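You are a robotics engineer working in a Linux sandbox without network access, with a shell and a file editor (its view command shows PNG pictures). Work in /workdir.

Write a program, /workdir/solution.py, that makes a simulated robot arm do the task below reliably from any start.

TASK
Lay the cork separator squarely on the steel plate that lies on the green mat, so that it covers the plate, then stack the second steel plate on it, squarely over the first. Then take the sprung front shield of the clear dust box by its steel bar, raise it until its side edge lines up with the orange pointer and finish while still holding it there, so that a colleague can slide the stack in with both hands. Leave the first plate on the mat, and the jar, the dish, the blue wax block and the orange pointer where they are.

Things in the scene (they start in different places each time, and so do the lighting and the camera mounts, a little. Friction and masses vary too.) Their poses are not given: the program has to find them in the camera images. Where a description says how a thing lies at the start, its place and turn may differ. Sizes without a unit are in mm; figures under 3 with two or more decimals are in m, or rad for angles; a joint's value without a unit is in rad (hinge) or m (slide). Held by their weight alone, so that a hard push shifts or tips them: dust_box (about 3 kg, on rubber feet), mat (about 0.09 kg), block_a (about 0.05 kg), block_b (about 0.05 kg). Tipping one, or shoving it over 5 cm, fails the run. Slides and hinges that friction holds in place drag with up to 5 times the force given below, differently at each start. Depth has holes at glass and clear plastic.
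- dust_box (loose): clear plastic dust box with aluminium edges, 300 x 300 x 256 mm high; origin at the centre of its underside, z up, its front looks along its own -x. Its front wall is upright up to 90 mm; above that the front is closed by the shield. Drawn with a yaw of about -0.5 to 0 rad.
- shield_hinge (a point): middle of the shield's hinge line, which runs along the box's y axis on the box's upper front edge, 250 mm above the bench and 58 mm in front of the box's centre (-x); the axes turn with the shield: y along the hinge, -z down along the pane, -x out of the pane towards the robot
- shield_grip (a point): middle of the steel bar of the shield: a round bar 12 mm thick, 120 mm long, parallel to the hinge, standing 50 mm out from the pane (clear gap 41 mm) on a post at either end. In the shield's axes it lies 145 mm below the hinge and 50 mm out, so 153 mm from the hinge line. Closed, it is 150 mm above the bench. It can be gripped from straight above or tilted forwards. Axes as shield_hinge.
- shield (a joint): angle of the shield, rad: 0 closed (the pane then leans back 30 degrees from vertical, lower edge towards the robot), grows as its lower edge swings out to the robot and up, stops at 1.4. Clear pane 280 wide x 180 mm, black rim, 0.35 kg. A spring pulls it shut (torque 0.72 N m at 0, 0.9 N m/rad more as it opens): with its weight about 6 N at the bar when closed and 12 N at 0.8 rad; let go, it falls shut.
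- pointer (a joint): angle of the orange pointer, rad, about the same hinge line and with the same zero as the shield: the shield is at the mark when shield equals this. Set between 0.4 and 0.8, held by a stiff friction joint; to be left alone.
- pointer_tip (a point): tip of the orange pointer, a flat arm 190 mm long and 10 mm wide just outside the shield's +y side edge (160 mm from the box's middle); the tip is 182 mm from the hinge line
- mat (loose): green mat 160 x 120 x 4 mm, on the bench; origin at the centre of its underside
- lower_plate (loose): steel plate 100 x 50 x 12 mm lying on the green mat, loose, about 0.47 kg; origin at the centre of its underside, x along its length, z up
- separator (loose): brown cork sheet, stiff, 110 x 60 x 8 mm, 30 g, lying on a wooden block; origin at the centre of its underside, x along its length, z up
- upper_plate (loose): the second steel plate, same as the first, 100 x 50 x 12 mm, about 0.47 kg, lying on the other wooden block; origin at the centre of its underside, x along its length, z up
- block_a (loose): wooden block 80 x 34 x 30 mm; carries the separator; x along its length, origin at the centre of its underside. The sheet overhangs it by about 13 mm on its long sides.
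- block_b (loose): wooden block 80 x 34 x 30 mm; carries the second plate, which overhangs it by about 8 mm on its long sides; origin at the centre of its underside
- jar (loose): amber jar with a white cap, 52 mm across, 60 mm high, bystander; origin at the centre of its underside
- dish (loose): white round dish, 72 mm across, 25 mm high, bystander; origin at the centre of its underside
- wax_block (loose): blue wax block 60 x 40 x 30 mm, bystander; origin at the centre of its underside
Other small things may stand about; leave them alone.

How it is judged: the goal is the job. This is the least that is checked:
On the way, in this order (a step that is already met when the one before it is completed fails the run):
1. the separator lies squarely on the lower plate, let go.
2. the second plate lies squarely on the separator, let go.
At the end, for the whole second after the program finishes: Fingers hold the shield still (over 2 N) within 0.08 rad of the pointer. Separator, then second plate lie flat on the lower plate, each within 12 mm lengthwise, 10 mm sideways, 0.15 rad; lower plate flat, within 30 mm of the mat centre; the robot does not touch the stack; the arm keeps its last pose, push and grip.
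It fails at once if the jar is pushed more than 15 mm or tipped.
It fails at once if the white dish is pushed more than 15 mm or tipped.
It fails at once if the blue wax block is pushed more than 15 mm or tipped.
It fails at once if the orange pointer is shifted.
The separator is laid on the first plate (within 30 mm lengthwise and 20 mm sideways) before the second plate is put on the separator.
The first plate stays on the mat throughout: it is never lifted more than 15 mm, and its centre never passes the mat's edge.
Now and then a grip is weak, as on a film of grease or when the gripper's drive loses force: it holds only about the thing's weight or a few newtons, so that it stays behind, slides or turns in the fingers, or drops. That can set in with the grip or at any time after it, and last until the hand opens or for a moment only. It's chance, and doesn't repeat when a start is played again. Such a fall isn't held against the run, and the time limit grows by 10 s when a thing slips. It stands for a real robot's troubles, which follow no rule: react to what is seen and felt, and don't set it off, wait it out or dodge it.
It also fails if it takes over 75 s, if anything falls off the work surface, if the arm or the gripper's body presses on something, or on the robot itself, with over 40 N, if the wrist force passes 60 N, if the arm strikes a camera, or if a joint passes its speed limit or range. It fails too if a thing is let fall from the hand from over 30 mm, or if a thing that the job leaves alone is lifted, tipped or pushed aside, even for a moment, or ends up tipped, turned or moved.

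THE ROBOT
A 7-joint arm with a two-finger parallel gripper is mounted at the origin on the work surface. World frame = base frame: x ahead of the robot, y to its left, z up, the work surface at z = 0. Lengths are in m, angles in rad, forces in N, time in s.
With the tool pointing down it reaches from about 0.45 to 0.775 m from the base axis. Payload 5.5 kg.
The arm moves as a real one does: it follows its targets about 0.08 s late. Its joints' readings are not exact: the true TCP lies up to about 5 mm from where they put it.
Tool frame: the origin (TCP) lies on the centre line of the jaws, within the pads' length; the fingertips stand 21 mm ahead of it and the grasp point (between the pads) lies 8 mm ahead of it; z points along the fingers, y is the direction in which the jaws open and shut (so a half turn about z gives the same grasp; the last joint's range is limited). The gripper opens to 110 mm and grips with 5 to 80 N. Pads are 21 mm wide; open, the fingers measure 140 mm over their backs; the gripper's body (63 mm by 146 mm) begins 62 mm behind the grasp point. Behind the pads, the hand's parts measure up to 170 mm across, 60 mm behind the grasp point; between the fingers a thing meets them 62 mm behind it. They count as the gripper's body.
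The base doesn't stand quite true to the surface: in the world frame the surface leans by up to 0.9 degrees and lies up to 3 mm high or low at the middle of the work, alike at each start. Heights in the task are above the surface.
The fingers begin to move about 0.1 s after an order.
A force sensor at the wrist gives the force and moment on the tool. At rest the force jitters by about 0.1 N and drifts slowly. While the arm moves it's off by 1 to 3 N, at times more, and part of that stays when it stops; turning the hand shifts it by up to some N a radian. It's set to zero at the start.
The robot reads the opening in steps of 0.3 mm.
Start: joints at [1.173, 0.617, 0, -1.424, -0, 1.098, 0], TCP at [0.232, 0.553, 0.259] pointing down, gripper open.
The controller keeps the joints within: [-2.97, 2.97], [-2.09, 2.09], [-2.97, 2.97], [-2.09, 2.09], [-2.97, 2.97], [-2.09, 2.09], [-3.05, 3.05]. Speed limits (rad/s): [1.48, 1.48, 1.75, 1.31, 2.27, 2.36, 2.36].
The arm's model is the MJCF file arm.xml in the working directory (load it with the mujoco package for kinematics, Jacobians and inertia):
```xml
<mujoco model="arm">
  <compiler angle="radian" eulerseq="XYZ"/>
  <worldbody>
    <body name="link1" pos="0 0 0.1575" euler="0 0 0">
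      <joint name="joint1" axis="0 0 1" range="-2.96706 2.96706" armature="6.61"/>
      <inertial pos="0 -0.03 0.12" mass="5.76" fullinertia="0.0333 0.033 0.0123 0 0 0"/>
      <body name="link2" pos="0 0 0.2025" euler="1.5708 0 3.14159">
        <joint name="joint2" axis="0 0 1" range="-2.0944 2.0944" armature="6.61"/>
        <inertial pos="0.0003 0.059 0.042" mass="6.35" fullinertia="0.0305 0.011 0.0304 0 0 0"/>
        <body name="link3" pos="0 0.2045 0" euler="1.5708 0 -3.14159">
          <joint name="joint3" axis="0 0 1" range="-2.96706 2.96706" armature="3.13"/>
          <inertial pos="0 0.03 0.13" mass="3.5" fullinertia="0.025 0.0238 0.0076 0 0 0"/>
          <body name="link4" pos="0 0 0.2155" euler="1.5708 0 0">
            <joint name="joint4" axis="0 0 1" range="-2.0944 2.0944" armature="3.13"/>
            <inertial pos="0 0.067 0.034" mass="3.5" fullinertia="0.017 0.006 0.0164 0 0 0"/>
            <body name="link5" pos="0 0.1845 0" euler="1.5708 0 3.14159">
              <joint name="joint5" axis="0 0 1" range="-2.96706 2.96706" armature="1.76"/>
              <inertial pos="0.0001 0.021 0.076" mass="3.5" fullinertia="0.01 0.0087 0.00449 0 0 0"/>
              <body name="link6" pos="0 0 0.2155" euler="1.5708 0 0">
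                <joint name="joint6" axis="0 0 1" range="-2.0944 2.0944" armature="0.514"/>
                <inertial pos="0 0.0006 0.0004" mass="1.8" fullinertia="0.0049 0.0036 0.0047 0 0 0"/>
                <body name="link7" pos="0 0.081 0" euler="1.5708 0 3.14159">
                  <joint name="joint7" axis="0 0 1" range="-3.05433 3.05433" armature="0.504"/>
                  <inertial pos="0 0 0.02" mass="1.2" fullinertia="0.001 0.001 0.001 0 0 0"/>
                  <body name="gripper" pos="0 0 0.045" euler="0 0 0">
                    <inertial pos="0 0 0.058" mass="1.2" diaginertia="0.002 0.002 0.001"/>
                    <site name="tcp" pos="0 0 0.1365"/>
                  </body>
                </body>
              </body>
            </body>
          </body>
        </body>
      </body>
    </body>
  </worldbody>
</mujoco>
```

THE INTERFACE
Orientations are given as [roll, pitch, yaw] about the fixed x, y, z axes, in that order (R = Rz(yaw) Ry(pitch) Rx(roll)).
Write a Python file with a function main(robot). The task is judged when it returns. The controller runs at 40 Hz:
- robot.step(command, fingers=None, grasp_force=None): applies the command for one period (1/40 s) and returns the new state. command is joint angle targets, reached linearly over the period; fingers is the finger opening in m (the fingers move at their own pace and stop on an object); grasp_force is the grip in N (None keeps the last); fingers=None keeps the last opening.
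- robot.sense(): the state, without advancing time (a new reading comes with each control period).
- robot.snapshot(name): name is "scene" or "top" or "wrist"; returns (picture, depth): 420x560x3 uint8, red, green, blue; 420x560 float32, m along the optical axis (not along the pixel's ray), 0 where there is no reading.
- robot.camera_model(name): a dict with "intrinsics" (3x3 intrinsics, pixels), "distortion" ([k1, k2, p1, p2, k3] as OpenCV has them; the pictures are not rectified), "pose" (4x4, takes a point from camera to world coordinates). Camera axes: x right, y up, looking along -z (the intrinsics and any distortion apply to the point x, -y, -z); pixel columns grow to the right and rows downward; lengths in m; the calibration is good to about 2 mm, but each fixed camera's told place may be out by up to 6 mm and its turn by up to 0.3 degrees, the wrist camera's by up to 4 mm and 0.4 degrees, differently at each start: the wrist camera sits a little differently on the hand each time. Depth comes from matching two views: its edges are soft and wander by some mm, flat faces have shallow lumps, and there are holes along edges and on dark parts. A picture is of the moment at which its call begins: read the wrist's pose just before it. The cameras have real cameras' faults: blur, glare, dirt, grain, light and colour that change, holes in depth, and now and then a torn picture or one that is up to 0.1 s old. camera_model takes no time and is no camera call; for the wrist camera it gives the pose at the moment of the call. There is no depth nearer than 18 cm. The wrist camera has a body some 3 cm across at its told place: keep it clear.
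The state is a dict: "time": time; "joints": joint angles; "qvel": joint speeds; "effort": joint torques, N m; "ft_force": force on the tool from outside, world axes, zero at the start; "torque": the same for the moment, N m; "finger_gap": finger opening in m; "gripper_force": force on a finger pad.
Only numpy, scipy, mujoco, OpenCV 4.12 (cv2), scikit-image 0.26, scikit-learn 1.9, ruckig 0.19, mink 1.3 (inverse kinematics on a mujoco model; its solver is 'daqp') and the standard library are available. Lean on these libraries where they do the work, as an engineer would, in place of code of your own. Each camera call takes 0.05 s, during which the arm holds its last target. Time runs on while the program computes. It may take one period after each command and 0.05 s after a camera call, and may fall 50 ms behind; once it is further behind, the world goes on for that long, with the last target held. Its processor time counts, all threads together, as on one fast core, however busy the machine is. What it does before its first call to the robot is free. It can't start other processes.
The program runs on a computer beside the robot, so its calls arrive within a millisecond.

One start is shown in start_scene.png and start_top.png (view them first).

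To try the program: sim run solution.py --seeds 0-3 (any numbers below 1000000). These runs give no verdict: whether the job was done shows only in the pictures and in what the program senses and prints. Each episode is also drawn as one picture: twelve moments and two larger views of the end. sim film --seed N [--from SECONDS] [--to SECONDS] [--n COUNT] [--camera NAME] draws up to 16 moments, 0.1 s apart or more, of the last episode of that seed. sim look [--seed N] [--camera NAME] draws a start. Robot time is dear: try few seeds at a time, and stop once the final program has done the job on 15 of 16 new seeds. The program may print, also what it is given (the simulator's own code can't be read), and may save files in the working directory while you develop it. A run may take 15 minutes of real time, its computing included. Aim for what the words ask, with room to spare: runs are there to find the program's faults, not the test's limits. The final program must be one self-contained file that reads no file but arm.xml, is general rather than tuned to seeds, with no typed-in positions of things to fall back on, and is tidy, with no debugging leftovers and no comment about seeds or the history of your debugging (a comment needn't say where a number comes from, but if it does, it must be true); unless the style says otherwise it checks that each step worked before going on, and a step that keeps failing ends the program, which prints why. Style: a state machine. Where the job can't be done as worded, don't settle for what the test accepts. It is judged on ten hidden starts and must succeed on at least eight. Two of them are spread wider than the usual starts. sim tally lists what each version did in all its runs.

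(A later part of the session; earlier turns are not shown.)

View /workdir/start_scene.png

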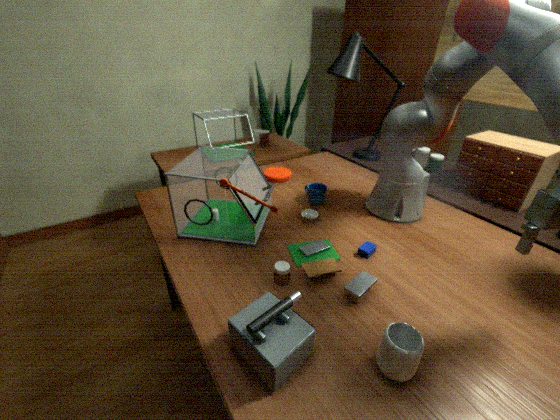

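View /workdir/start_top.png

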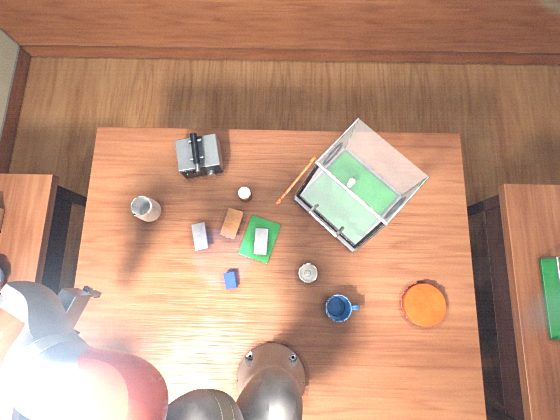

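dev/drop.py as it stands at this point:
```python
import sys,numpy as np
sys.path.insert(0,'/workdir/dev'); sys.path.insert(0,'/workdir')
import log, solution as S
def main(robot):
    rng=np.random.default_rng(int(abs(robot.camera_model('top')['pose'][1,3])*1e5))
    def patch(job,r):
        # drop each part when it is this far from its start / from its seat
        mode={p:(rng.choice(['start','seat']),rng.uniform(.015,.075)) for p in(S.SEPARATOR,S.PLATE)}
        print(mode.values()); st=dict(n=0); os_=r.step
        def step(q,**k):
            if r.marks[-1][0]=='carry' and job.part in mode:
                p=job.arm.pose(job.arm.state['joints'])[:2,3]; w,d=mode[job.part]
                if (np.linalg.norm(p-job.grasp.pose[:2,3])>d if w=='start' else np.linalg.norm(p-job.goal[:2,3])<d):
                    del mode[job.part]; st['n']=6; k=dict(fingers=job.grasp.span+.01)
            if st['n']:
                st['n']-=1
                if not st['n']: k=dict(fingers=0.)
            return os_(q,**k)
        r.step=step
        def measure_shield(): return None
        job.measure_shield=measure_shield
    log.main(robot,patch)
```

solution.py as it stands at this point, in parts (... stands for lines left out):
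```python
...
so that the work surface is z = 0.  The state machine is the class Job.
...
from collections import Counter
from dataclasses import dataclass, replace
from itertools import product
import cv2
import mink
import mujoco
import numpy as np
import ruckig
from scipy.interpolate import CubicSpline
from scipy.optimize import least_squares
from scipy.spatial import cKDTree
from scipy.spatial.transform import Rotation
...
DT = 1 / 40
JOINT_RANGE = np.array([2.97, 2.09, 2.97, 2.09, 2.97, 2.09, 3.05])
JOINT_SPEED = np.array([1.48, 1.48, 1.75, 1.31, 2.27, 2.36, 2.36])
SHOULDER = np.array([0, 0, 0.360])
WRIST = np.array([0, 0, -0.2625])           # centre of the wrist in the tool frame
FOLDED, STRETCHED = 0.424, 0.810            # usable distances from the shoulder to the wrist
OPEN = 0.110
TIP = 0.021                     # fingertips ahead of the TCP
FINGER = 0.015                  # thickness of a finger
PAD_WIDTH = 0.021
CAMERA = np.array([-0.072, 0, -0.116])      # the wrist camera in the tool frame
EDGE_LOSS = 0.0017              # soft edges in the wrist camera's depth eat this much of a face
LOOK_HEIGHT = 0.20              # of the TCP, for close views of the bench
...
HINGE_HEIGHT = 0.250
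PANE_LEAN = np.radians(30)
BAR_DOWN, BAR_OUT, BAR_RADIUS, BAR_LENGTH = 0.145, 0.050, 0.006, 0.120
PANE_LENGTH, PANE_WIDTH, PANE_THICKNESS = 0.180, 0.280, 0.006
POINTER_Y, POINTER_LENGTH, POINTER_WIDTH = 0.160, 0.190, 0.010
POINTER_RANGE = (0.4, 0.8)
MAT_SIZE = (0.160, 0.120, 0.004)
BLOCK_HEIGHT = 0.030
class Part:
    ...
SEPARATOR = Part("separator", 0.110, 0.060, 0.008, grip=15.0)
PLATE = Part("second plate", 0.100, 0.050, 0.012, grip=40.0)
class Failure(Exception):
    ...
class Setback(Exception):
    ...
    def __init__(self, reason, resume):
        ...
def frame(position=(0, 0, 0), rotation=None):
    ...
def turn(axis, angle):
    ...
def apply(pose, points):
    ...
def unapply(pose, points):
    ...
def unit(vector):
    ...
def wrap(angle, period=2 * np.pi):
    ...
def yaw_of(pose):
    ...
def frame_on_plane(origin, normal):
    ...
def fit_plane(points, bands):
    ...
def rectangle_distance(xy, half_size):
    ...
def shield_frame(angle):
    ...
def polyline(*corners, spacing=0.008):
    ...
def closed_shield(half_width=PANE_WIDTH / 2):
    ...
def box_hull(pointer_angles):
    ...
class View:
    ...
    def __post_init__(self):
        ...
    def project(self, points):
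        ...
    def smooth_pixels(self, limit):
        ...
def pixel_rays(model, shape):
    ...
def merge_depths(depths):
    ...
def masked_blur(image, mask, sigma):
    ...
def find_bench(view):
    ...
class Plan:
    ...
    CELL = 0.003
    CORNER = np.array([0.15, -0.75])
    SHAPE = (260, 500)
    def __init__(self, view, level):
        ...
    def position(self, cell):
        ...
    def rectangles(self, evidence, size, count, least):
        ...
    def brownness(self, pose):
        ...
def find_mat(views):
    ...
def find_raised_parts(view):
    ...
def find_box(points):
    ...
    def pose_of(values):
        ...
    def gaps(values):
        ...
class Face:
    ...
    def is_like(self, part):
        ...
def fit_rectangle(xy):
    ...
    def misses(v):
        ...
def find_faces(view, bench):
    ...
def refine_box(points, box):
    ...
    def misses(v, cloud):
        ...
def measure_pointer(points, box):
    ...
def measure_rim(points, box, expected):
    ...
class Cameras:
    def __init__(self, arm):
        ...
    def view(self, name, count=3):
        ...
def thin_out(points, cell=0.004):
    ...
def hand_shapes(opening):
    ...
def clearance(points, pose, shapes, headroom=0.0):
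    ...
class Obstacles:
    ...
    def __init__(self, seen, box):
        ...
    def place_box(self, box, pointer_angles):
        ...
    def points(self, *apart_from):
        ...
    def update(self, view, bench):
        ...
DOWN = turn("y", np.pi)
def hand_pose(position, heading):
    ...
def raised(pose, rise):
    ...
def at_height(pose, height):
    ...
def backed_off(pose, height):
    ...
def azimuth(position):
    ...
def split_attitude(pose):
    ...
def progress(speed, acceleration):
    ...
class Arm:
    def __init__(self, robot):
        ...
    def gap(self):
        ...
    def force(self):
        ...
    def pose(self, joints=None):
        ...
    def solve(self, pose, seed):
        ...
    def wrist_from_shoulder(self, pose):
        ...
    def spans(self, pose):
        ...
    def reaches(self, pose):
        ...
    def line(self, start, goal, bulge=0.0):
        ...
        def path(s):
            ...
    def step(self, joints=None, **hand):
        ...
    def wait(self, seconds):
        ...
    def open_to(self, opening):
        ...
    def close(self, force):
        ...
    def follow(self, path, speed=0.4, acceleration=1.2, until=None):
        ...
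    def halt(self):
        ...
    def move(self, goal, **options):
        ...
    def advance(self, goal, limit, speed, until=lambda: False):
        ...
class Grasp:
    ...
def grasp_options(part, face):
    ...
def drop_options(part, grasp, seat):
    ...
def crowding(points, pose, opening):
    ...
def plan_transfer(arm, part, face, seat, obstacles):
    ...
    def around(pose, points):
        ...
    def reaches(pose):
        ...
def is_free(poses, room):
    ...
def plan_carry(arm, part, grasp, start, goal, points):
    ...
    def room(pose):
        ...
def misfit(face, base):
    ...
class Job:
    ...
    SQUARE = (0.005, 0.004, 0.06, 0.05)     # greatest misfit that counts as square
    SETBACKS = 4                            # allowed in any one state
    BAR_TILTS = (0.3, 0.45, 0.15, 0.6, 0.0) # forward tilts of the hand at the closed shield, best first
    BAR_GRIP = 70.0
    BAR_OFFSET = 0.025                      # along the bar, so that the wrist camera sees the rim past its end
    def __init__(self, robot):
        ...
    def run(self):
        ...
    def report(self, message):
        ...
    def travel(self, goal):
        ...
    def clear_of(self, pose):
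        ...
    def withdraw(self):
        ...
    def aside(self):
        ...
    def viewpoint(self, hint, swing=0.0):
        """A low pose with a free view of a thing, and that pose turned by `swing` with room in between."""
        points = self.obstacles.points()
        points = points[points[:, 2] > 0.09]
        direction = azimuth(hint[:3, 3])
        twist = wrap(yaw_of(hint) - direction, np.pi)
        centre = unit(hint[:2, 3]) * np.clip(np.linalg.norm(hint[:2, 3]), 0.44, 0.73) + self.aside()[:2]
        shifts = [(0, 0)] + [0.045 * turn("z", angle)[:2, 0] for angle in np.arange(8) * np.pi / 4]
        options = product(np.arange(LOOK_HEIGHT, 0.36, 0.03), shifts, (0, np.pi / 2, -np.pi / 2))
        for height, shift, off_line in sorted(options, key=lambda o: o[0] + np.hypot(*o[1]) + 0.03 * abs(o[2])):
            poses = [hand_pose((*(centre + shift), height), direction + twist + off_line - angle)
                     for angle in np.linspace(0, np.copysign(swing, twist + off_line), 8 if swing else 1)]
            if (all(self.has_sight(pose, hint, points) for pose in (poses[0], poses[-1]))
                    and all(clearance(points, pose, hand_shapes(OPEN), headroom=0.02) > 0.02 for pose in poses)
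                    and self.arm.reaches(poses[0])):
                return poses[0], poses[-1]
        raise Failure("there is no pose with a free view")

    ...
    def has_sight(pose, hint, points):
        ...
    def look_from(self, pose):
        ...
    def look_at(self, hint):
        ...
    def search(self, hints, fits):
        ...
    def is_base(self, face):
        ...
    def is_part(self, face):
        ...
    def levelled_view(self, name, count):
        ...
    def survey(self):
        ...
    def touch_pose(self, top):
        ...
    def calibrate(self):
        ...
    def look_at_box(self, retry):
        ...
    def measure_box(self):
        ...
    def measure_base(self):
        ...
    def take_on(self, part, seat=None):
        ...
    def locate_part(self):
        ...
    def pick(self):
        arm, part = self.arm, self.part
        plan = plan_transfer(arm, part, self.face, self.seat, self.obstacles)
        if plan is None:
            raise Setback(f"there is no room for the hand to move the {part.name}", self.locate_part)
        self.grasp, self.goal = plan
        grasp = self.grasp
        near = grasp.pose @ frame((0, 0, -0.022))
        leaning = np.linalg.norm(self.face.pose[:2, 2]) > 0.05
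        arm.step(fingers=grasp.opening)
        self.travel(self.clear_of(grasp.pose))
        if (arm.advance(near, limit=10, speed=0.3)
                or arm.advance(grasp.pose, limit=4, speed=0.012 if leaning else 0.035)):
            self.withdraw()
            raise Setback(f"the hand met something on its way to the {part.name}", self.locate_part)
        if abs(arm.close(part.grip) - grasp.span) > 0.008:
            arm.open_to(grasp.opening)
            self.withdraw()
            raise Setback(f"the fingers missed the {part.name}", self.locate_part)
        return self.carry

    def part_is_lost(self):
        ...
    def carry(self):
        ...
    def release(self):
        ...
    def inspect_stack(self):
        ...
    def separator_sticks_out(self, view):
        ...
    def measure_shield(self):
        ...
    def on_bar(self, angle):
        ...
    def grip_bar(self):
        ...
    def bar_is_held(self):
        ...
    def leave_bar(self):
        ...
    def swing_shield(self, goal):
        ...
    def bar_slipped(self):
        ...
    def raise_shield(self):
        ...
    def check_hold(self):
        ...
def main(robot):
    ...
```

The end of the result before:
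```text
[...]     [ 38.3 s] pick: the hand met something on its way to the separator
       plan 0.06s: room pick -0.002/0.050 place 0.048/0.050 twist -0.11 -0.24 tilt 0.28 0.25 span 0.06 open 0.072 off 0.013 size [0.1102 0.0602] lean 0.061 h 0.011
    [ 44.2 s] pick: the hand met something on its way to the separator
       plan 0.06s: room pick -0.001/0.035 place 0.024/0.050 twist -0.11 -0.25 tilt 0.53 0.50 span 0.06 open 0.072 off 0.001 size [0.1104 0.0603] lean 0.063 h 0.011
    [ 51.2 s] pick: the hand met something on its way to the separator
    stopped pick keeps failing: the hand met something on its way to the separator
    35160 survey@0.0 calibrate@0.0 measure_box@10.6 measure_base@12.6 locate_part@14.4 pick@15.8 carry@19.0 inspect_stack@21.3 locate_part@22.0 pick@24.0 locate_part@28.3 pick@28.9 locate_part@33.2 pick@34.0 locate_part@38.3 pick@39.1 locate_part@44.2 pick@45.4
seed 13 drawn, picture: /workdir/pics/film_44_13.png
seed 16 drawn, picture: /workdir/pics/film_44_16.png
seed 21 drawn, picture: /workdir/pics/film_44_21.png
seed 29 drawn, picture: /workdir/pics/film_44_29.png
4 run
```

```bash
cd /workdir; wc -l solution.py; sed -n '440,880p' solution.py
```

View /workdir/pics/film_44_13.png

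```text
1281 solution.py
        if name not in self.rays:
            self.rays[name] = pixel_rays(model, depths[0].shape)
        camera = np.linalg.inv(self.arm.bench) @ model["pose"]
        if name == "wrist":
            camera = camera @ frame(self.wrist_shift)
        picture = np.mean(pictures, axis=0, dtype=np.float32)
        return View(picture, merge_depths(depths), self.rays[name], model["intrinsics"], camera)


# --------------------------------------------------------------- obstacles

def thin_out(points, cell=0.004):
    """The highest point of each cell of the bench."""
    points = points[np.argsort(-points[:, 2])]
    cells = np.floor(points[:, :2] / cell).astype(int)
    return points[np.unique(cells[:, 0] * 10000 + cells[:, 1], return_index=True)[1]]


def hand_shapes(opening):
    """The hand as prisms that run back along the tool's axis; the fingers come first.

    Each is (middle, half size, rounding, z of its front face) in the tool frame.
    """
    finger = (opening + FINGER) / 2
    return [((0, finger), (0.012, FINGER / 2), 0, TIP),
            ((0, -finger), (0.012, FINGER / 2), 0, TIP),
            ((0, 0), (0.018, opening / 2 + 0.030), 0, -0.031),      # finger carriers
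            ((0, 0), (0.032, 0.073), 0, -0.048),                    # body
            ((-0.055, 0), (0.035, 0.020), 0, -0.092),               # camera
            ((0, 0), (0, 0), 0.055, -0.125),                        # flange
            ((0, 0), (0, 0), 0.072, -0.185),                        # wrist
            ((0, 0), (0, 0), 0.100, -0.205)]


def clearance(points, pose, shapes, headroom=0.0):
    """Sideways room between the hand and the points that it does not pass over."""
    local = unapply(pose, points)
    local = local[(local[:, 2] < TIP + headroom) & (np.abs(local[:, :2]).max(axis=1) < 0.15)]
    room = 0.05
    for middle, half_size, rounding, front in shapes:
        beside = local[local[:, 2] < front + headroom, :2]
        if len(beside):
            room = min(room, rectangle_distance(beside - middle, half_size).min() - rounding)
    return room


class Obstacles:
    """Points on the tops of things, kept up to date by the wrist camera.

    The clear box and its pointer are represented by their known shapes instead.
    """

    def __init__(self, seen, box):
        self.seen = thin_out(seen)
        self.place_box(box, np.linspace(*POINTER_RANGE, 3))

    def place_box(self, box, pointer_angles):
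        self.box, self.hull = box, apply(box, box_hull(pointer_angles))

    def points(self, *apart_from):
        """All points but those on the given faces; tall things get points down their sides."""
        local = unapply(self.box, self.seen)
        on_box = (rectangle_distance(local[:, :2] - (0, 0.01), (0.21, 0.18)) < 0) & (self.seen[:, 2] > 0.075)
        seen = self.seen[~on_box]
        for face in apart_from:
            seen = seen[rectangle_distance(unapply(face.pose, seen)[:, :2], face.size / 2) > 0.004]
        return np.vstack([seen, seen[seen[:, 2] > 0.075][::2] * (1, 1, 0.55), self.hull])

    def update(self, view, bench):
        """Forget the points that the view sees again or sees through, and add its own."""
        pixels, depth = view.project(self.seen)
        cols, rows = np.round(pixels).astype(int).T
        inside = (cols >= 0) & (cols < view.depth.shape[1]) & (rows >= 0) & (rows < view.depth.shape[0])
        reading = np.zeros(len(depth))
        reading[inside] = cv2.dilate(view.depth, np.ones((7, 7), np.uint8))[rows[inside], cols[inside]]
        stale = (reading > depth - 0.008) & (depth > 0.18)
        sure = cv2.erode(cv2.medianBlur(view.smooth_pixels(0.006).astype(np.uint8), 5), np.ones((3, 3), np.uint8))
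        fresh = view.points[::2, ::2][((sure > 0) & view.valid)[::2, ::2]]
        fresh = fresh[unapply(bench, fresh)[:, 2] > 0.003]
        self.seen = thin_out(np.vstack([self.seen[~stale], fresh]))


# ------------------------------------------------------------------ motion

DOWN = turn("y", np.pi)


def hand_pose(position, heading):
    """The tool pointing down, with the wrist camera on the side of `heading`."""
    return frame(position) @ turn("z", heading) @ DOWN


def raised(pose, rise):
    return frame((0, 0, rise)) @ pose


def at_height(pose, height):
    return raised(pose, height - pose[2, 3])


def backed_off(pose, height):
    """The tool drawn back along its own axis to a height."""
    return pose @ frame((0, 0, (height - pose[2, 3]) / pose[2, 2]))


def azimuth(position):
    return np.arctan2(position[1], position[0])


def split_attitude(pose):
    """The tool's lean (a rotation vector) and its heading relative to the arm's own."""
    axis = np.cross(pose[:3, 2], [0, 0, 1.0])
    lean = axis / np.sinc(np.arccos(np.clip(-pose[2, 2], -1, 1)) / np.pi)
    upright = Rotation.from_rotvec(-lean).as_matrix() @ pose[:3, :3] @ DOWN[:3, :3]
    return lean, wrap(yaw_of(upright) - azimuth(pose[:3, 3]))


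def progress(speed, acceleration):
    """Values of s from 0 to 1, one for each control period, with limited jerk."""
    request, trajectory = ruckig.InputParameter(1), ruckig.Trajectory(1)
    request.current_position, request.target_position = [0.0], [1.0]
    request.max_velocity, request.max_acceleration = [speed], [acceleration]
    request.max_jerk = [10 * acceleration]
    ruckig.Ruckig(1).calculate(request, trajectory)
    times = DT * np.arange(1, np.ceil(trajectory.duration / DT) + 1)
    return [trajectory.at_time(min(time, trajectory.duration))[0][0] for time in times]


class Arm:
    def __init__(self, robot):
        model = mujoco.MjModel.from_xml_path("arm.xml")
        model.jnt_range[:] = np.outer(JOINT_RANGE - 0.03, [-1, 1])
        self.configuration = mink.Configuration(model)
        self.limits = [mink.ConfigurationLimit(model)]
        self.tool_task = mink.FrameTask("tcp", "site", position_cost=1.0, orientation_cost=0.5, lm_damping=0.1)
        self.elbow_task = mink.PostureTask(model, cost=[0, 0, 0.004, 0, 0, 0, 0])
        self.elbow_task.set_target(np.zeros(7))
        self.robot = robot
        self.bench = np.eye(4)              # the bench frame in the base frame
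        self.state = robot.sense()
        self.target = np.array(self.state["joints"])

    @property
    def gap(self):
        return self.state["finger_gap"]

    @property
    def force(self):
        return np.asarray(self.state["ft_force"]) @ self.bench[:3, :3]

    def pose(self, joints=None):
        """The tool's pose at the given joint angles, or else at the target."""
        self.configuration.update(self.target if joints is None else joints)
        tool = self.configuration.get_transform_frame_to_world("tcp", "site").as_matrix()
        return np.linalg.inv(self.bench) @ tool

    def solve(self, pose, seed):
        """Joint angles near `seed` for a pose; None if it is out of reach."""
        self.tool_task.set_target(mink.SE3.from_matrix(self.bench @ pose))
        self.configuration.update(seed)
        for _ in range(25):
            change = mink.solve_ik(self.configuration, [self.tool_task, self.elbow_task], 1.0, "daqp",
                                   damping=1e-5, limits=self.limits)
            self.configuration.integrate_inplace(change, 1.0)
            error = self.tool_task.compute_error(self.configuration)
            if np.linalg.norm(error[:3]) < 1e-4 and np.linalg.norm(error[3:]) < 1e-3:
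                return self.configuration.q.copy()
        return None

    def wrist_from_shoulder(self, pose):
        return apply(pose, WRIST) - unapply(self.bench, SHOULDER)

    def spans(self, pose):
        return FOLDED - 1e-3 < np.linalg.norm(self.wrist_from_shoulder(pose)) < STRETCHED

    def reaches(self, pose):
        twist = split_attitude(pose)[1]
        seed = np.array([azimuth(pose[:3, 3]), 0.7, 0, -1.5, 0, 0.9, -twist])
        return self.spans(pose) and abs(twist) < JOINT_RANGE[6] - 0.06 and self.solve(pose, seed) is not None

    def line(self, start, goal, bulge=0.0):
        """A path s -> pose, s from 0 to 1, bowed sideways by `bulge`.

        It skirts the space that the elbow cannot fold into, and the hand turns
        the way round that keeps the last joint within its range.
        """
        (lean0, twist0), (lean1, twist1) = split_attitude(start), split_attitude(goal)
        shift = goal[:3, 3] - start[:3, 3]
        side = bulge * np.cross([0, 0, 1.0], shift) / max(np.linalg.norm(shift), 1e-6)

        def path(s):
            position = start[:3, 3] + s * shift + 4 * s * (1 - s) * side
            upright = hand_pose(position, azimuth(position) + twist0 + s * (twist1 - twist0))
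            pose = frame(position, Rotation.from_rotvec(lean0 + s * (lean1 - lean0)).as_matrix() @ upright[:3, :3])
            wrist = self.wrist_from_shoulder(pose)
            lack = np.sqrt(max(FOLDED ** 2 - wrist[2] ** 2, 0)) - np.linalg.norm(wrist[:2])
            pose[:2, 3] += max(lack, 0) * unit(wrist[:2])
            return pose

        return path

    def step(self, joints=None, **hand):
        if joints is not None:
            allowed = 0.85 * JOINT_SPEED * DT
            self.target = self.target + np.clip(joints - self.target, -allowed, allowed)
        self.state = self.robot.step(self.target, **hand)

    def wait(self, seconds):
        """Hold still; returns the mean force over the last three periods."""
        forces = []
        for _ in range(round(seconds / DT)):
            self.step()
            forces.append(self.force)
        return np.mean(forces[-3:], axis=0)

    def open_to(self, opening):
        self.step(fingers=opening)
        for _ in range(round(2.0 / DT)):
            if abs(self.gap - opening) < 0.002:
                return
            self.step()

    def close(self, force):
        """Shut the fingers until they stand still; returns their gap."""
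        self.step(fingers=0.0, grasp_force=force)
        gaps = []
        while len(gaps) * DT < 2.0 and (len(gaps) < 10 or gaps[-5] - gaps[-1] > 0.0004):
            self.step()
            gaps.append(self.gap)
        return self.gap

    def follow(self, path, speed=0.4, acceleration=1.2, until=None):
        """Follow a path.  Returns True if `until` came true, which ends the move there."""
        knots = np.linspace(0, 1, 11)
        poses = [path(s) for s in knots]
        joints = [self.target]
        for pose in poses[1:]:
            joints.append(self.solve(pose, joints[-1]))
            if joints[-1] is None:
                raise Failure(f"the arm cannot reach {np.round(pose[:3, 3], 3)}")
        spline = CubicSpline(knots, joints)
        length = np.linalg.norm(np.diff([pose[:3, 3] for pose in poses], axis=0), axis=1).sum()
        joint_time = np.max(np.abs(spline(np.linspace(0, 1, 41), 1)) / JOINT_SPEED)
        steps = progress(1 / max(length / speed, joint_time / 0.8, 1e-3),
                         1 / max(length / acceleration, joint_time / 2.5, 1e-3))
        self.step()
        start_force = self.force
        for s in steps + [1.0] * 3:
            self.step(spline(s))
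            if until is not None and until():
                return True
            if np.linalg.norm(self.force - start_force) > 30:
                self.halt()
                raise Failure("the hand ran into something")
        return False

    def halt(self):
        """Stop as near as can be to where the arm is, which lags behind its target."""
        self.step(np.array(self.state["joints"]))
        self.wait(0.15)

    def move(self, goal, **options):
        return self.follow(self.line(self.pose(), goal), **options)

    def advance(self, goal, limit, speed, until=lambda: False):
        """Move along the fingers.  Returns True if stopped by a push of `limit` N or by `until`."""
        rest = self.wait(0.1)
        stopped = self.move(goal, speed=speed, acceleration=0.8,
                            until=lambda: (rest - self.force) @ goal[:3, 2] > limit or until())
        if stopped:
            self.halt()
        return stopped


# --------------------------------------------------------------- the job

@dataclass
class Grasp:
    pose: np.ndarray            # of the tool
    span: float                 # of the part between the pads
    opening: float
    in_hand: np.ndarray         # the part's top face in the tool frame


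def grasp_options(part, face):
    """Ways (cost, Grasp) to take a part by its edges, with the fingertips just above its underside.

    The hand may be off the middle and may lean along the part, to get its body clear of things.
    """
    for quarter, span in enumerate((part.width, part.length)):
        if span > OPEN - 0.008:
            continue
        offsets = (0,) if quarter else (0, 0.012, -0.012, 0.024, -0.024)
        for flip, pitch, offset in product((0, 2), (0, 0.25, -0.25, 0.5, -0.5), offsets):
            about = turn("z", (quarter + flip) * np.pi / 2)
            axes = face.pose @ about
            slant = axes[2, 1]              # the jaws stay level even if the part does not lie so
            axes = axes @ turn("x", -np.arctan2(slant, axes[2, 2]))
            depth = part.thickness - (0.0015 if pitch else 0.0025) + span / 2 * max(abs(slant) - 0.03, 0)
            tool = (frame((offset, 0, -depth + PAD_WIDTH / 2 * abs(np.sin(pitch)))) @ turn("y", pitch)
                    @ DOWN @ frame((0, 0, -TIP)))
            cost = (abs(offset) / 0.012 + 6 * abs(pitch) + 3 * quarter + 25 * abs(slant)
                    + 0.3 * abs(split_attitude(axes @ tool)[1]))
            for play, extra in ((0.024, 0), (0.012, 1)):
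                yield cost + extra, Grasp(axes @ tool, span, min(span + play, OPEN), np.linalg.inv(about @ tool))


def drop_options(part, grasp, seat):
    """Tool poses (cost, pose) that set a held part on a seat: flat or, at a cost, one edge first."""
    twist = split_attitude(grasp.pose)[1]
    for flip, roll in product((0, np.pi), (0, 0.08, -0.08, 0.16, -0.16)):
        edge = (0, -np.sign(roll) * PLATE.width / 2, 0)
        goal = (seat @ turn("z", flip) @ frame(edge) @ turn("x", roll) @ np.linalg.inv(frame(edge))
                @ frame((0, 0, part.thickness)) @ np.linalg.inv(grasp.in_hand))
        yield 30 * abs(roll) + 0.5 * abs(split_attitude(goal)[1] - twist), goal


def crowding(points, pose, opening):
    """Cost of having too little room around the hand."""
    shapes = hand_shapes(opening)
    room = min(clearance(points, pose, shapes[:2]) + 0.007, clearance(points, pose, shapes[2:]))
    return 800 * max(0.015 - room, 0) if room > 0 else np.inf


def plan_transfer(arm, part, face, seat, obstacles):
    """The cheapest (Grasp, tool pose at the seat) that is within reach; None if there is no room."""
    def around(pose, points):
        return points[np.linalg.norm(points[:, :2] - pose[:2, 3], axis=1) < 0.3]

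    def reaches(pose):
        return arm.reaches(pose) and arm.spans(backed_off(pose, max(pose[2, 3], 0.055) + 0.05))

    at_part = around(face.pose, obstacles.points(face))
    at_seat = around(seat, obstacles.points(face, replace(face, pose=seat)))
    least, best = np.inf, None
    for cost, grasp in sorted(grasp_options(part, face), key=lambda option: option[0]):
        if cost >= least:
            break
        cost += crowding(at_part, grasp.pose, grasp.opening)
        if cost >= least:
            continue
        drops = [(cost + extra + crowding(at_seat, goal, grasp.opening), goal)
                 for extra, goal in drop_options(part, grasp, seat) if cost + extra < least]
        drops = sorted((drop for drop in drops if drop[0] < least), key=lambda drop: drop[0])
        if drops and reaches(grasp.pose):
            for total, goal in drops:
                if reaches(goal):
                    least, best = total, (grasp, goal)
                    break
    return best


def is_free(poses, room):
    """Whether there is room along a way; near its ends no more is asked than the ends have."""
    rooms = np.array([room(pose) for pose in poses])
    places = np.array([pose[:3, 3] for pose in poses])
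    needed = [rooms[end] - 0.002 + 0.2 * np.linalg.norm(places - places[end], axis=1) for end in (0, -1)]
    return np.all(rooms >= np.minimum(0.018, np.minimum(*needed)))


def plan_carry(arm, part, grasp, start, goal, points):
    """Paths (lift, crossing) to a pose over the goal: low, and around things rather than over them."""
    hand, load = hand_shapes(grasp.span), [((0, 0), (part.length / 2, part.width / 2), 0, part.thickness)]

    def room(pose):
        return min(clearance(points, pose, hand, headroom=0.01),
                   clearance(points, pose @ grasp.in_hand @ DOWN, load, headroom=0.012))

    away = np.minimum(*(np.linalg.norm(points[:, :2] - end[:2, 3], axis=1) for end in (start, goal))) > 0.07
    bystanders = cKDTree(points[away & (points[:, 2] > 0.018), :2])
    droop = part.length / 2 * np.linalg.norm((start @ grasp.in_hand)[:2, 2])
    least, best = np.inf, None
    for rise in np.arange(0.025 + droop, 0.25, 0.02):
        height = max(start[2, 3], goal[2, 3]) + rise
        lifted, over = backed_off(start, height), backed_off(goal, height)
        if rise >= least:
            break
        if min(room(lifted), room(over)) < -0.003:
            continue
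        for bulge in (0, 0.05, -0.05, 0.1, -0.1, 0.15, -0.15):
            path = arm.line(lifted, over, bulge)
            poses = [path(s) for s in np.linspace(0, 1, 16)]
            nearest = bystanders.query([pose[:2, 3] for pose in poses])[0].min()
            cost = rise + 0.15 * abs(bulge) + max(0.07 - nearest, 0)
            if cost < least and all(map(arm.spans, poses)) and is_free(poses, room):
                least, best = cost, (arm.line(start, lifted), path)
    return best


def misfit(face, base):
    """How far a face is off the base plate: lengthwise, sideways, in turn and in lean."""
    relative = np.linalg.inv(base.pose) @ face.pose
    return np.abs([*relative[:2, 3], wrap(yaw_of(relative), np.pi), np.linalg.norm(relative[:2, 2])])


class Job:
    """The state machine.  Each state is a method that returns the next state."""
    SQUARE = (0.005, 0.004, 0.06, 0.05)     # greatest misfit that counts as square
    SETBACKS = 4                            # allowed in any one state
    BAR_TILTS = (0.3, 0.45, 0.15, 0.6, 0.0) # forward tilts of the hand at the closed shield, best first
    BAR_GRIP = 70.0
    BAR_OFFSET = 0.025                      # along the bar, so that the wrist camera sees the rim past its end

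    def __init__(self, robot):
        self.arm = Arm(robot)
        self.cameras = Cameras(self.arm)
        self.obstacles = None
        self.box = None
        self.pointer = None                 # its angle
        self.mats = []                      # likely poses of the mat
        self.hints = {}                     # for each part, poses where it may lie, best first
        self.spare_block = None             # top of the block that carried the separator
        self.base = None                    # Face of the first plate
        self.part = SEPARATOR               # the part in work,
        self.face = None                    # its Face,
        self.seat = None                    # the surface where it is to go,
        self.grasp = None                   # its Grasp
        self.goal = None                    # and the tool's pose when it is seated
        self.bar_grip = None                # the tool's pose in the shield's axes
        self.shield = 0.0                   # angle to which the hand has brought the shield
        self.free_force = None              # the sensor's reading before the bar was gripped
        self.misses = 0                     # looks in a row that did not find what they looked for

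    def run(self):
        state, setbacks = self.survey, Counter()
        while state is not None:
            try:
                state = state()
                self.misses = 0
            except Setback as setback:
                self.misses = self.misses + 1 if setback.resume == state else 0
                self.report(f"{state.__name__}: {setback}")
                setbacks[state.__name__] += 1
                if setbacks[state.__name__] > self.SETBACKS:
                    raise Failure(f"{state.__name__} keeps failing: {setback}") from None
                state = setback.resume

    def report(self, message):
        print(f"[{self.arm.state['time']:5.1f} s] {message}")

    # Getting about and looking
```

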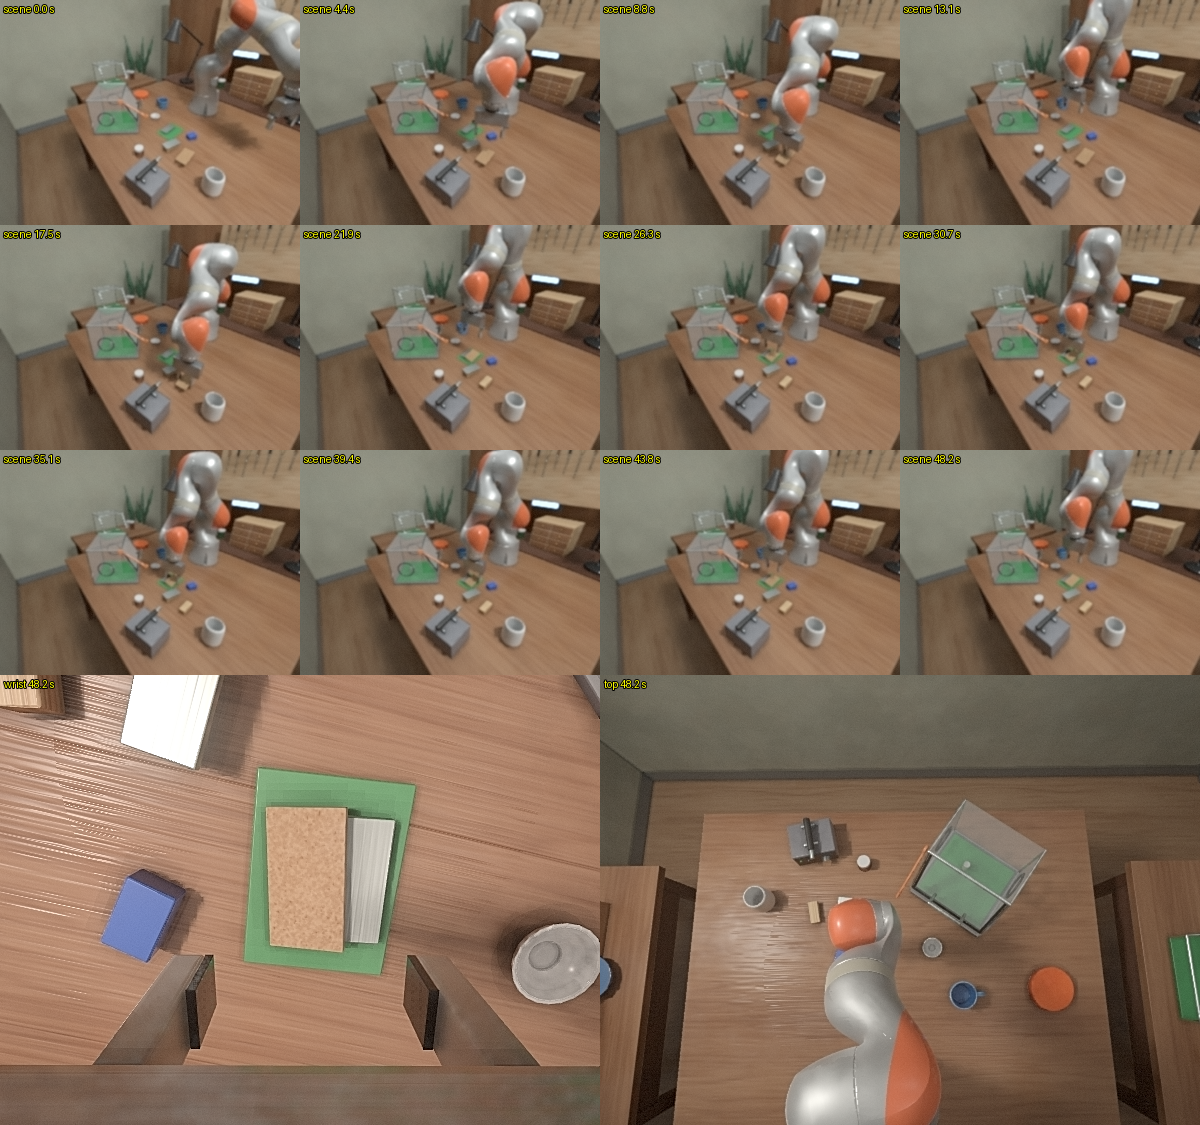

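```bash
cd /workdir; python - <<'E'
s=open('solution.py').read()
def rep(a,b,n=1):
    global s
    assert s.count(a)==n,(s.count(a),a)
    s=s.replace(a,b)
def between(a,b,new):
    global s
    assert s.count(a)==1,a
    i=s.index(a); j=s.index(b,i); s=s[:i]+new+s[j:]
between("def grasp_options(","def drop_options",'''def grasp_options(part, face, twist):
    """Ways (cost, Grasp) to take a part by its edges, with the fingertips just above its underside.

    The hand may be off the middle and may lean along the part, to get its body clear of things.
    Where the part lies propped up on one edge, the jaws may follow that slant fully or partly.
    """
    for quarter, span in enumerate((part.width, part.length)):
        if span > OPEN - 0.008:
            continue
        for flip in (0, 2):
            about = turn("z", (quarter + flip) * np.pi / 2)
            axes = face.pose @ about
            slant = np.arctan2(axes[2, 1], axes[2, 2])
            rolls = np.linspace(0, -slant, 4) if abs(slant) > 0.03 else (-slant,)
            offsets = (0,) if quarter else (0, 0.012, -0.012, 0.024, -0.024)
            for roll, pitch, offset in product(rolls, (0, 0.25, -0.25, 0.5, -0.5), offsets):
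                if abs(roll) > 0.3:
                    continue
                depth = (part.thickness - (0.0015 if pitch else 0.0025) + span / 2 * max(abs(roll) - 0.03, 0)
                         - PAD_WIDTH / 2 * abs(np.sin(pitch)))
                tool = frame((offset, 0, -depth)) @ turn("y", pitch) @ DOWN @ frame((0, 0, -TIP))
                pose = axes @ turn("x", roll) @ tool
                cost = (abs(offset) / 0.012 + 6 * abs(pitch) + 3 * quarter + 12 * abs(roll)
                        + 0.4 * abs(split_attitude(pose)[1] - twist))
                for play, extra in ((0.024, 0), (0.014, 1), (0.008, 3)):
                    yield cost + extra, Grasp(pose, span, min(span + play, OPEN), np.linalg.inv(about @ tool))


def fingertip_lift(points, bench_level, grasp):
    """How far a grasp must be drawn back for the fingertips to clear what is under them."""
    outer = grasp.opening / 2 + FINGER
    corners = apply(grasp.pose, np.array(list(product((-0.012, 0.012), (-outer, outer), (TIP,)))))
    local = unapply(grasp.pose, points)
    under = local[rectangle_distance(local[:, :2], (0.012, outer)) < 0.002, 2]
    return max(0, (corners[:, 2].min() - bench_level - 0.001) / grasp.pose[2, 2],
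               TIP + 0.0005 - under.min(initial=1))


''')
rep('''    for cost, grasp in sorted(grasp_options(part, face), key=lambda option: option[0]):
        if cost >= least:
            break
        cost += crowding(at_part, grasp.pose, grasp.opening)
''','''    options = grasp_options(part, face, split_attitude(arm.pose())[1])
    for cost, grasp in sorted(options, key=lambda option: option[0]):
        if cost >= least:
            break
        lift = fingertip_lift(at_part, face.pose[2, 3] - face.height, grasp)
        if lift > part.thickness - 0.0045:
            continue
        grasp = replace(grasp, pose=grasp.pose @ frame((0, 0, -lift)), in_hand=frame((0, 0, lift)) @ grasp.in_hand)
        cost += 2000 * lift + crowding(at_part, grasp.pose, grasp.opening)
''')
between("        near = grasp.pose @ frame((0, 0, -0.022))","        if abs(arm.close(part",'''        # Over the bench or another part the fingertips have little room, so they go in slowly.
        on_block = self.face.height > BLOCK_HEIGHT + 0.007 and np.linalg.norm(self.face.pose[:2, 2]) < 0.03
        arm.step(fingers=grasp.opening)
        self.travel(self.clear_of(grasp.pose))
        if (arm.advance(grasp.pose @ frame((0, 0, -0.025)), limit=10, speed=0.3)
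                or arm.advance(grasp.pose @ frame((0, 0, 0 if on_block else -0.004)), limit=4, speed=0.035)):
            self.withdraw()
            raise Setback(f"the hand met something on its way to the {part.name}", self.locate_part)
        if not on_block and arm.advance(grasp.pose, limit=2.5, speed=0.006):
            arm.move(raised(arm.pose(), 0.0006))
''')
between("        options = product(np.arange(LOOK_HEIGHT","            if (all(self.has_sight",'''        twists = [angle for angle in twist + np.pi / 2 * np.arange(-2, 3) if abs(angle) < 2.9]
        now = split_attitude(self.arm.pose())[1]

        def cost(option):
            height, shift, angle = option
            return (height + np.hypot(*shift) + 0.05 * abs(np.sin(angle - twist))
                    + 0.012 * abs(angle - now) + 0.006 * abs(angle))

        for height, shift, angle in sorted(product(np.arange(LOOK_HEIGHT, 0.36, 0.03), shifts, twists), key=cost):
            poses = [hand_pose((*(centre + shift), height), direction + angle - turned)
                     for turned in np.linspace(0, np.copysign(swing, angle), 8 if swing else 1)]
''')
rep('''    BAR_TILTS = (0.3, 0.45, 0.15, 0.6, 0.0) # forward''','''    BAR_TILTS = (0.3, 0.45, 0.15, 0.6, 0)   # forward''')
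open('solution.py','w').write(s)
E
OMP_NUM_THREADS=1 python dev/off.py 3 .045 | grep -E "FAIL|NO | z 0.1[2-9]|room 0.00| 0.00[0-9] tw"; sim run dev/drop.py --seeds 13,29,16
```

```text
35224 nm 4 ptr 0.79 view z 0.20 sh 0.045 | 0.42+0.04s room 0.050 0.008 tw -0.8 -2.9 tilt 0.48 roll 0.00 span 0.06 off 0.010 z 0.08 | 0.26+0.02s room 0.050 0.018 tw 1.1 1.8 tilt 0.25 roll 0.00 span 0.10 off 0.002 z 0.08 q3 0.05
seed 13: ran (72.83 s, 0.71 s of it while the program computed)
  peaks (forces smoothed over 0.04 s; joint_speed as a share of its limit): {'wrist_N': 8.69, 'joint_speed': 0.8}
  printed:
    dict_values([(np.str_('seat'), 0.07354416895416235), (np.str_('start'), 0.05331632484334494)])
    [  9.4 s] wrist camera corrected by [-3.1 -1.3 -0.4] mm
    [ 11.3 s] the pointer stands at 0.431 rad
       plan 0.01s: room pick 0.033/0.050 place 0.050/0.050 twist -0.25 0.06 tilt 0.00 0.00 span 0.06 open 0.084 off -0.000 size [0.1099 0.0592] lean 0.006 h 0.038
    [ 18.8 s] carry: the separator slipped from the fingers
       plan 0.02s: room pick 0.034/0.050 place 0.050/0.050 twist -0.26 0.07 tilt 0.00 0.00 span 0.06 open 0.084 off -0.000 size [0.1101 0.0591] lean 0.006 h 0.038
    [ 28.3 s] carry: the separator slipped from the fingers
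    [ 28.9 s] inspect_stack: the separator is off by 0.7 mm lengthwise, 38.5 mm sideways, 0.079 rad
       plan 0.03s: room pick 0.040/0.050 place 0.050/0.050 twist 0.05 0.07 tilt 0.18 0.00 span 0.06 open 0.084 off -0.000 size [0.111  0.0613] lean 0.271 h 0.021
    [ 39.4 s] the separator lies on the first plate, off by 0.4 mm lengthwise, 0.0 mm sideways, 0.005 rad
       plan 0.02s: room pick 0.050/0.050 place 0.050/0.050 twist -0.44 0.07 tilt 0.00 0.00 span 0.05 open 0.074 off -0.000 size [0.0993 0.0486] lean 0.009 h 0.042
    [ 46.3 s] carry: the second plate slipped from the fingers
    [ 47.0 s] inspect_stack: the separator is off by 0.2 mm lengthwise, 2.2 mm sideways, 0.130 rad
       plan 0.01s: room pick 0.050/0.050 place 0.050/0.050 twist -0.06 0.07 tilt 0.00 0.00 span 0.06 open 0.084 off -0.000 size [0.1107 0.0599] lean 0.010 h 0.024
    [ 57.3 s] the separator lies on the first plate, off by 0.0 mm lengthwise, 0.3 mm sideways, 0.006 rad
       plan 0.03s: room pick 0.038/0.050 place 0.050/0.050 twist 1.21 1.64 tilt 0.01 0.00 span 0.10 open 0.110 off -0.000 size [0.1003 0.0496] lean 0.007 h 0.016
    [ 71.3 s] the second plate lies on the separator, off by 0.8 mm lengthwise, 0.2 mm sideways, 0.004 rad
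    34999 survey@0.0 calibrate@0.0 measure_box@9.4 measure_base@11.3 locate_part@13.0 pick@14.7 carry@17.6 inspect_stack@18.8 locate_part@20.4 pick@22.1 carry@25.1 inspect_stack@28.3 locate_part@28.9 pick@29.9 carry@34.2 release@37.8 inspect_stack@39.0 locate_part@39.4 pick@40.9 carry@44.0 inspect_stack@46.3 locate_part@47.0 pick@48.0 carry@51.9 release@55.6 inspect_stack@56.9 locate_part@57.3 pick@59.4 carry@64.3 release@68.5 inspect_stack@69.7
seed 29: ran (68.98 s, 0.81 s of it while the program computed)
  peaks (forces smoothed over 0.04 s; joint_speed as a share of its limit): {'wrist_N': 12.29, 'joint_speed': 0.8}
  printed:
    dict_values([(np.str_('start'), 0.055216835486099916), (np.str_('start'), 0.06163500154576036)])
    [ 10.5 s] wrist camera corrected by [-0.7  1.3 -2. ] mm
    [ 12.5 s] the pointer stands at 0.449 rad
       plan 0.01s: room pick 0.050/0.050 place 0.050/0.050 twist 0.05 -0.26 tilt 0.00 0.00 span 0.06 open 0.084 off -0.000 size [0.1084 0.0587] lean 0.004 h 0.038
    [ 21.3 s] carry: the separator slipped from the fingers
       plan 0.13s: room pick 0.005/0.050 place 0.050/0.050 twist -0.12 -0.24 tilt 0.28 0.25 span 0.06 open 0.068 off 0.024 size [0.1101 0.0604] lean 0.063 h 0.011
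    [ 35.4 s] the separator lies on the first plate, off by 0.1 mm lengthwise, 0.2 mm sideways, 0.004 rad
       plan 0.01s: room pick 0.008/0.050 place 0.050/0.050 twist 0.25 -0.26 tilt 0.00 0.00 span 0.05 open 0.074 off -0.000 size [0.099  0.0487] lean 0.003 h 0.042
    [ 42.5 s] carry: the second plate slipped from the fingers
    [ 43.3 s] inspect_stack: the separator is off by 9.3 mm lengthwise, 15.3 mm sideways, 0.015 rad
       plan 0.01s: room pick 0.050/0.050 place 0.050/0.050 twist -0.29 -0.26 tilt 0.00 0.00 span 0.06 open 0.084 off -0.000 size [0.1095 0.0601] lean 0.002 h 0.024
    [ 53.5 s] the separator lies on the first plate, off by 0.1 mm lengthwise, 0.1 mm sideways, 0.006 rad
       plan 0.08s: room pick 0.029/0.032 place 0.050/0.050 twist 1.18 1.31 tilt 0.08 0.00 span 0.10 open 0.110 off -0.000 size [0.1006 0.0495] lean 0.076 h 0.014
    [ 67.5 s] the second plate lies on the separator, off by 0.9 mm lengthwise, 0.1 mm sideways, 0.001 rad
    35160 survey@0.0 calibrate@0.0 measure_box@10.5 measure_base@12.5 locate_part@14.4 pick@15.8 carry@19.0 inspect_stack@21.3 locate_part@22.1 pick@24.0 carry@28.8 release@33.0 inspect_stack@34.2 locate_part@35.4 pick@37.0 carry@40.1 inspect_stack@42.5 locate_part@43.3 pick@44.1 carry@48.0 release@51.8 inspect_stack@53.0 locate_part@53.5 pick@55.5 carry@60.4 release@64.7 inspect_stack@65.8
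seed 16: ran (56.09 s, 0.69 s of it while the program computed)
  peaks (forces smoothed over 0.04 s; joint_speed as a share of its limit): {'wrist_N': 7.39, 'joint_speed': 0.8}
  printed:
    dict_values([(np.str_('seat'), 0.07236744716268943), (np.str_('seat'), 0.03140139802100435)])
    [ 10.4 s] wrist camera corrected by [-0.4  1.7 -2.9] mm
    [ 12.6 s] the pointer stands at 0.641 rad
       plan 0.02s: room pick 0.050/0.050 place 0.024/0.035 twist 2.67 2.40 tilt 0.00 0.00 span 0.06 open 0.084 off -0.000 size [0.1092 0.0588] lean 0.002 h 0.038
    [ 25.2 s] carry: the separator slipped from the fingers
    [ 25.9 s] inspect_stack: the separator is off by 2.9 mm lengthwise, 6.7 mm sideways, 0.031 rad
       plan 0.01s: room pick 0.032/0.032 place 0.025/0.035 twist 2.42 2.40 tilt 0.01 0.00 span 0.06 open 0.084 off -0.000 size [0.1093 0.0599] lean 0.007 h 0.024
    [ 35.9 s] the separator lies on the first plate, off by 0.4 mm lengthwise, 0.4 mm sideways, 0.001 rad
       plan 0.01s: room pick 0.050/0.050 place 0.050/0.035 twist 2.78 2.40 tilt 0.00 0.00 span 0.05 open 0.074 off -0.000 size [0.0988 0.0486] lean 0.003 h 0.042
    [ 43.9 s] carry: the second plate slipped from the fingers
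    [ 44.6 s] inspect_stack: the second plate is off by 4.6 mm lengthwise, 14.5 mm sideways, 0.007 rad
       plan 0.01s: room pick 0.050/0.043 place 0.050/0.035 twist 2.41 2.40 tilt 0.01 0.00 span 0.05 open 0.074 off -0.000 size [0.1001 0.0494] lean 0.009 h 0.036
    [ 54.6 s] the second plate lies on the separator, off by 0.8 mm lengthwise, 0.2 mm sideways, 0.005 rad
    32660 survey@0.0 calibrate@0.0 measure_box@10.4 measure_base@12.6 locate_part@14.6 pick@16.6 carry@21.4 inspect_stack@25.2 locate_part@25.9 pick@26.7 carry@30.5 release@34.2 inspect_stack@35.4 locate_part@35.9 pick@37.4 carry@40.6 inspect_stack@43.9 locate_part@44.6 pick@45.4 carry@49.2 release@52.9 inspect_stack@54.1
seed 13 drawn, picture: /workdir/pics/film_47_13.png
seed 16 drawn, picture: /workdir/pics/film_47_16.png
seed 29 drawn, picture: /workdir/pics/film_47_29.png
3 run
```

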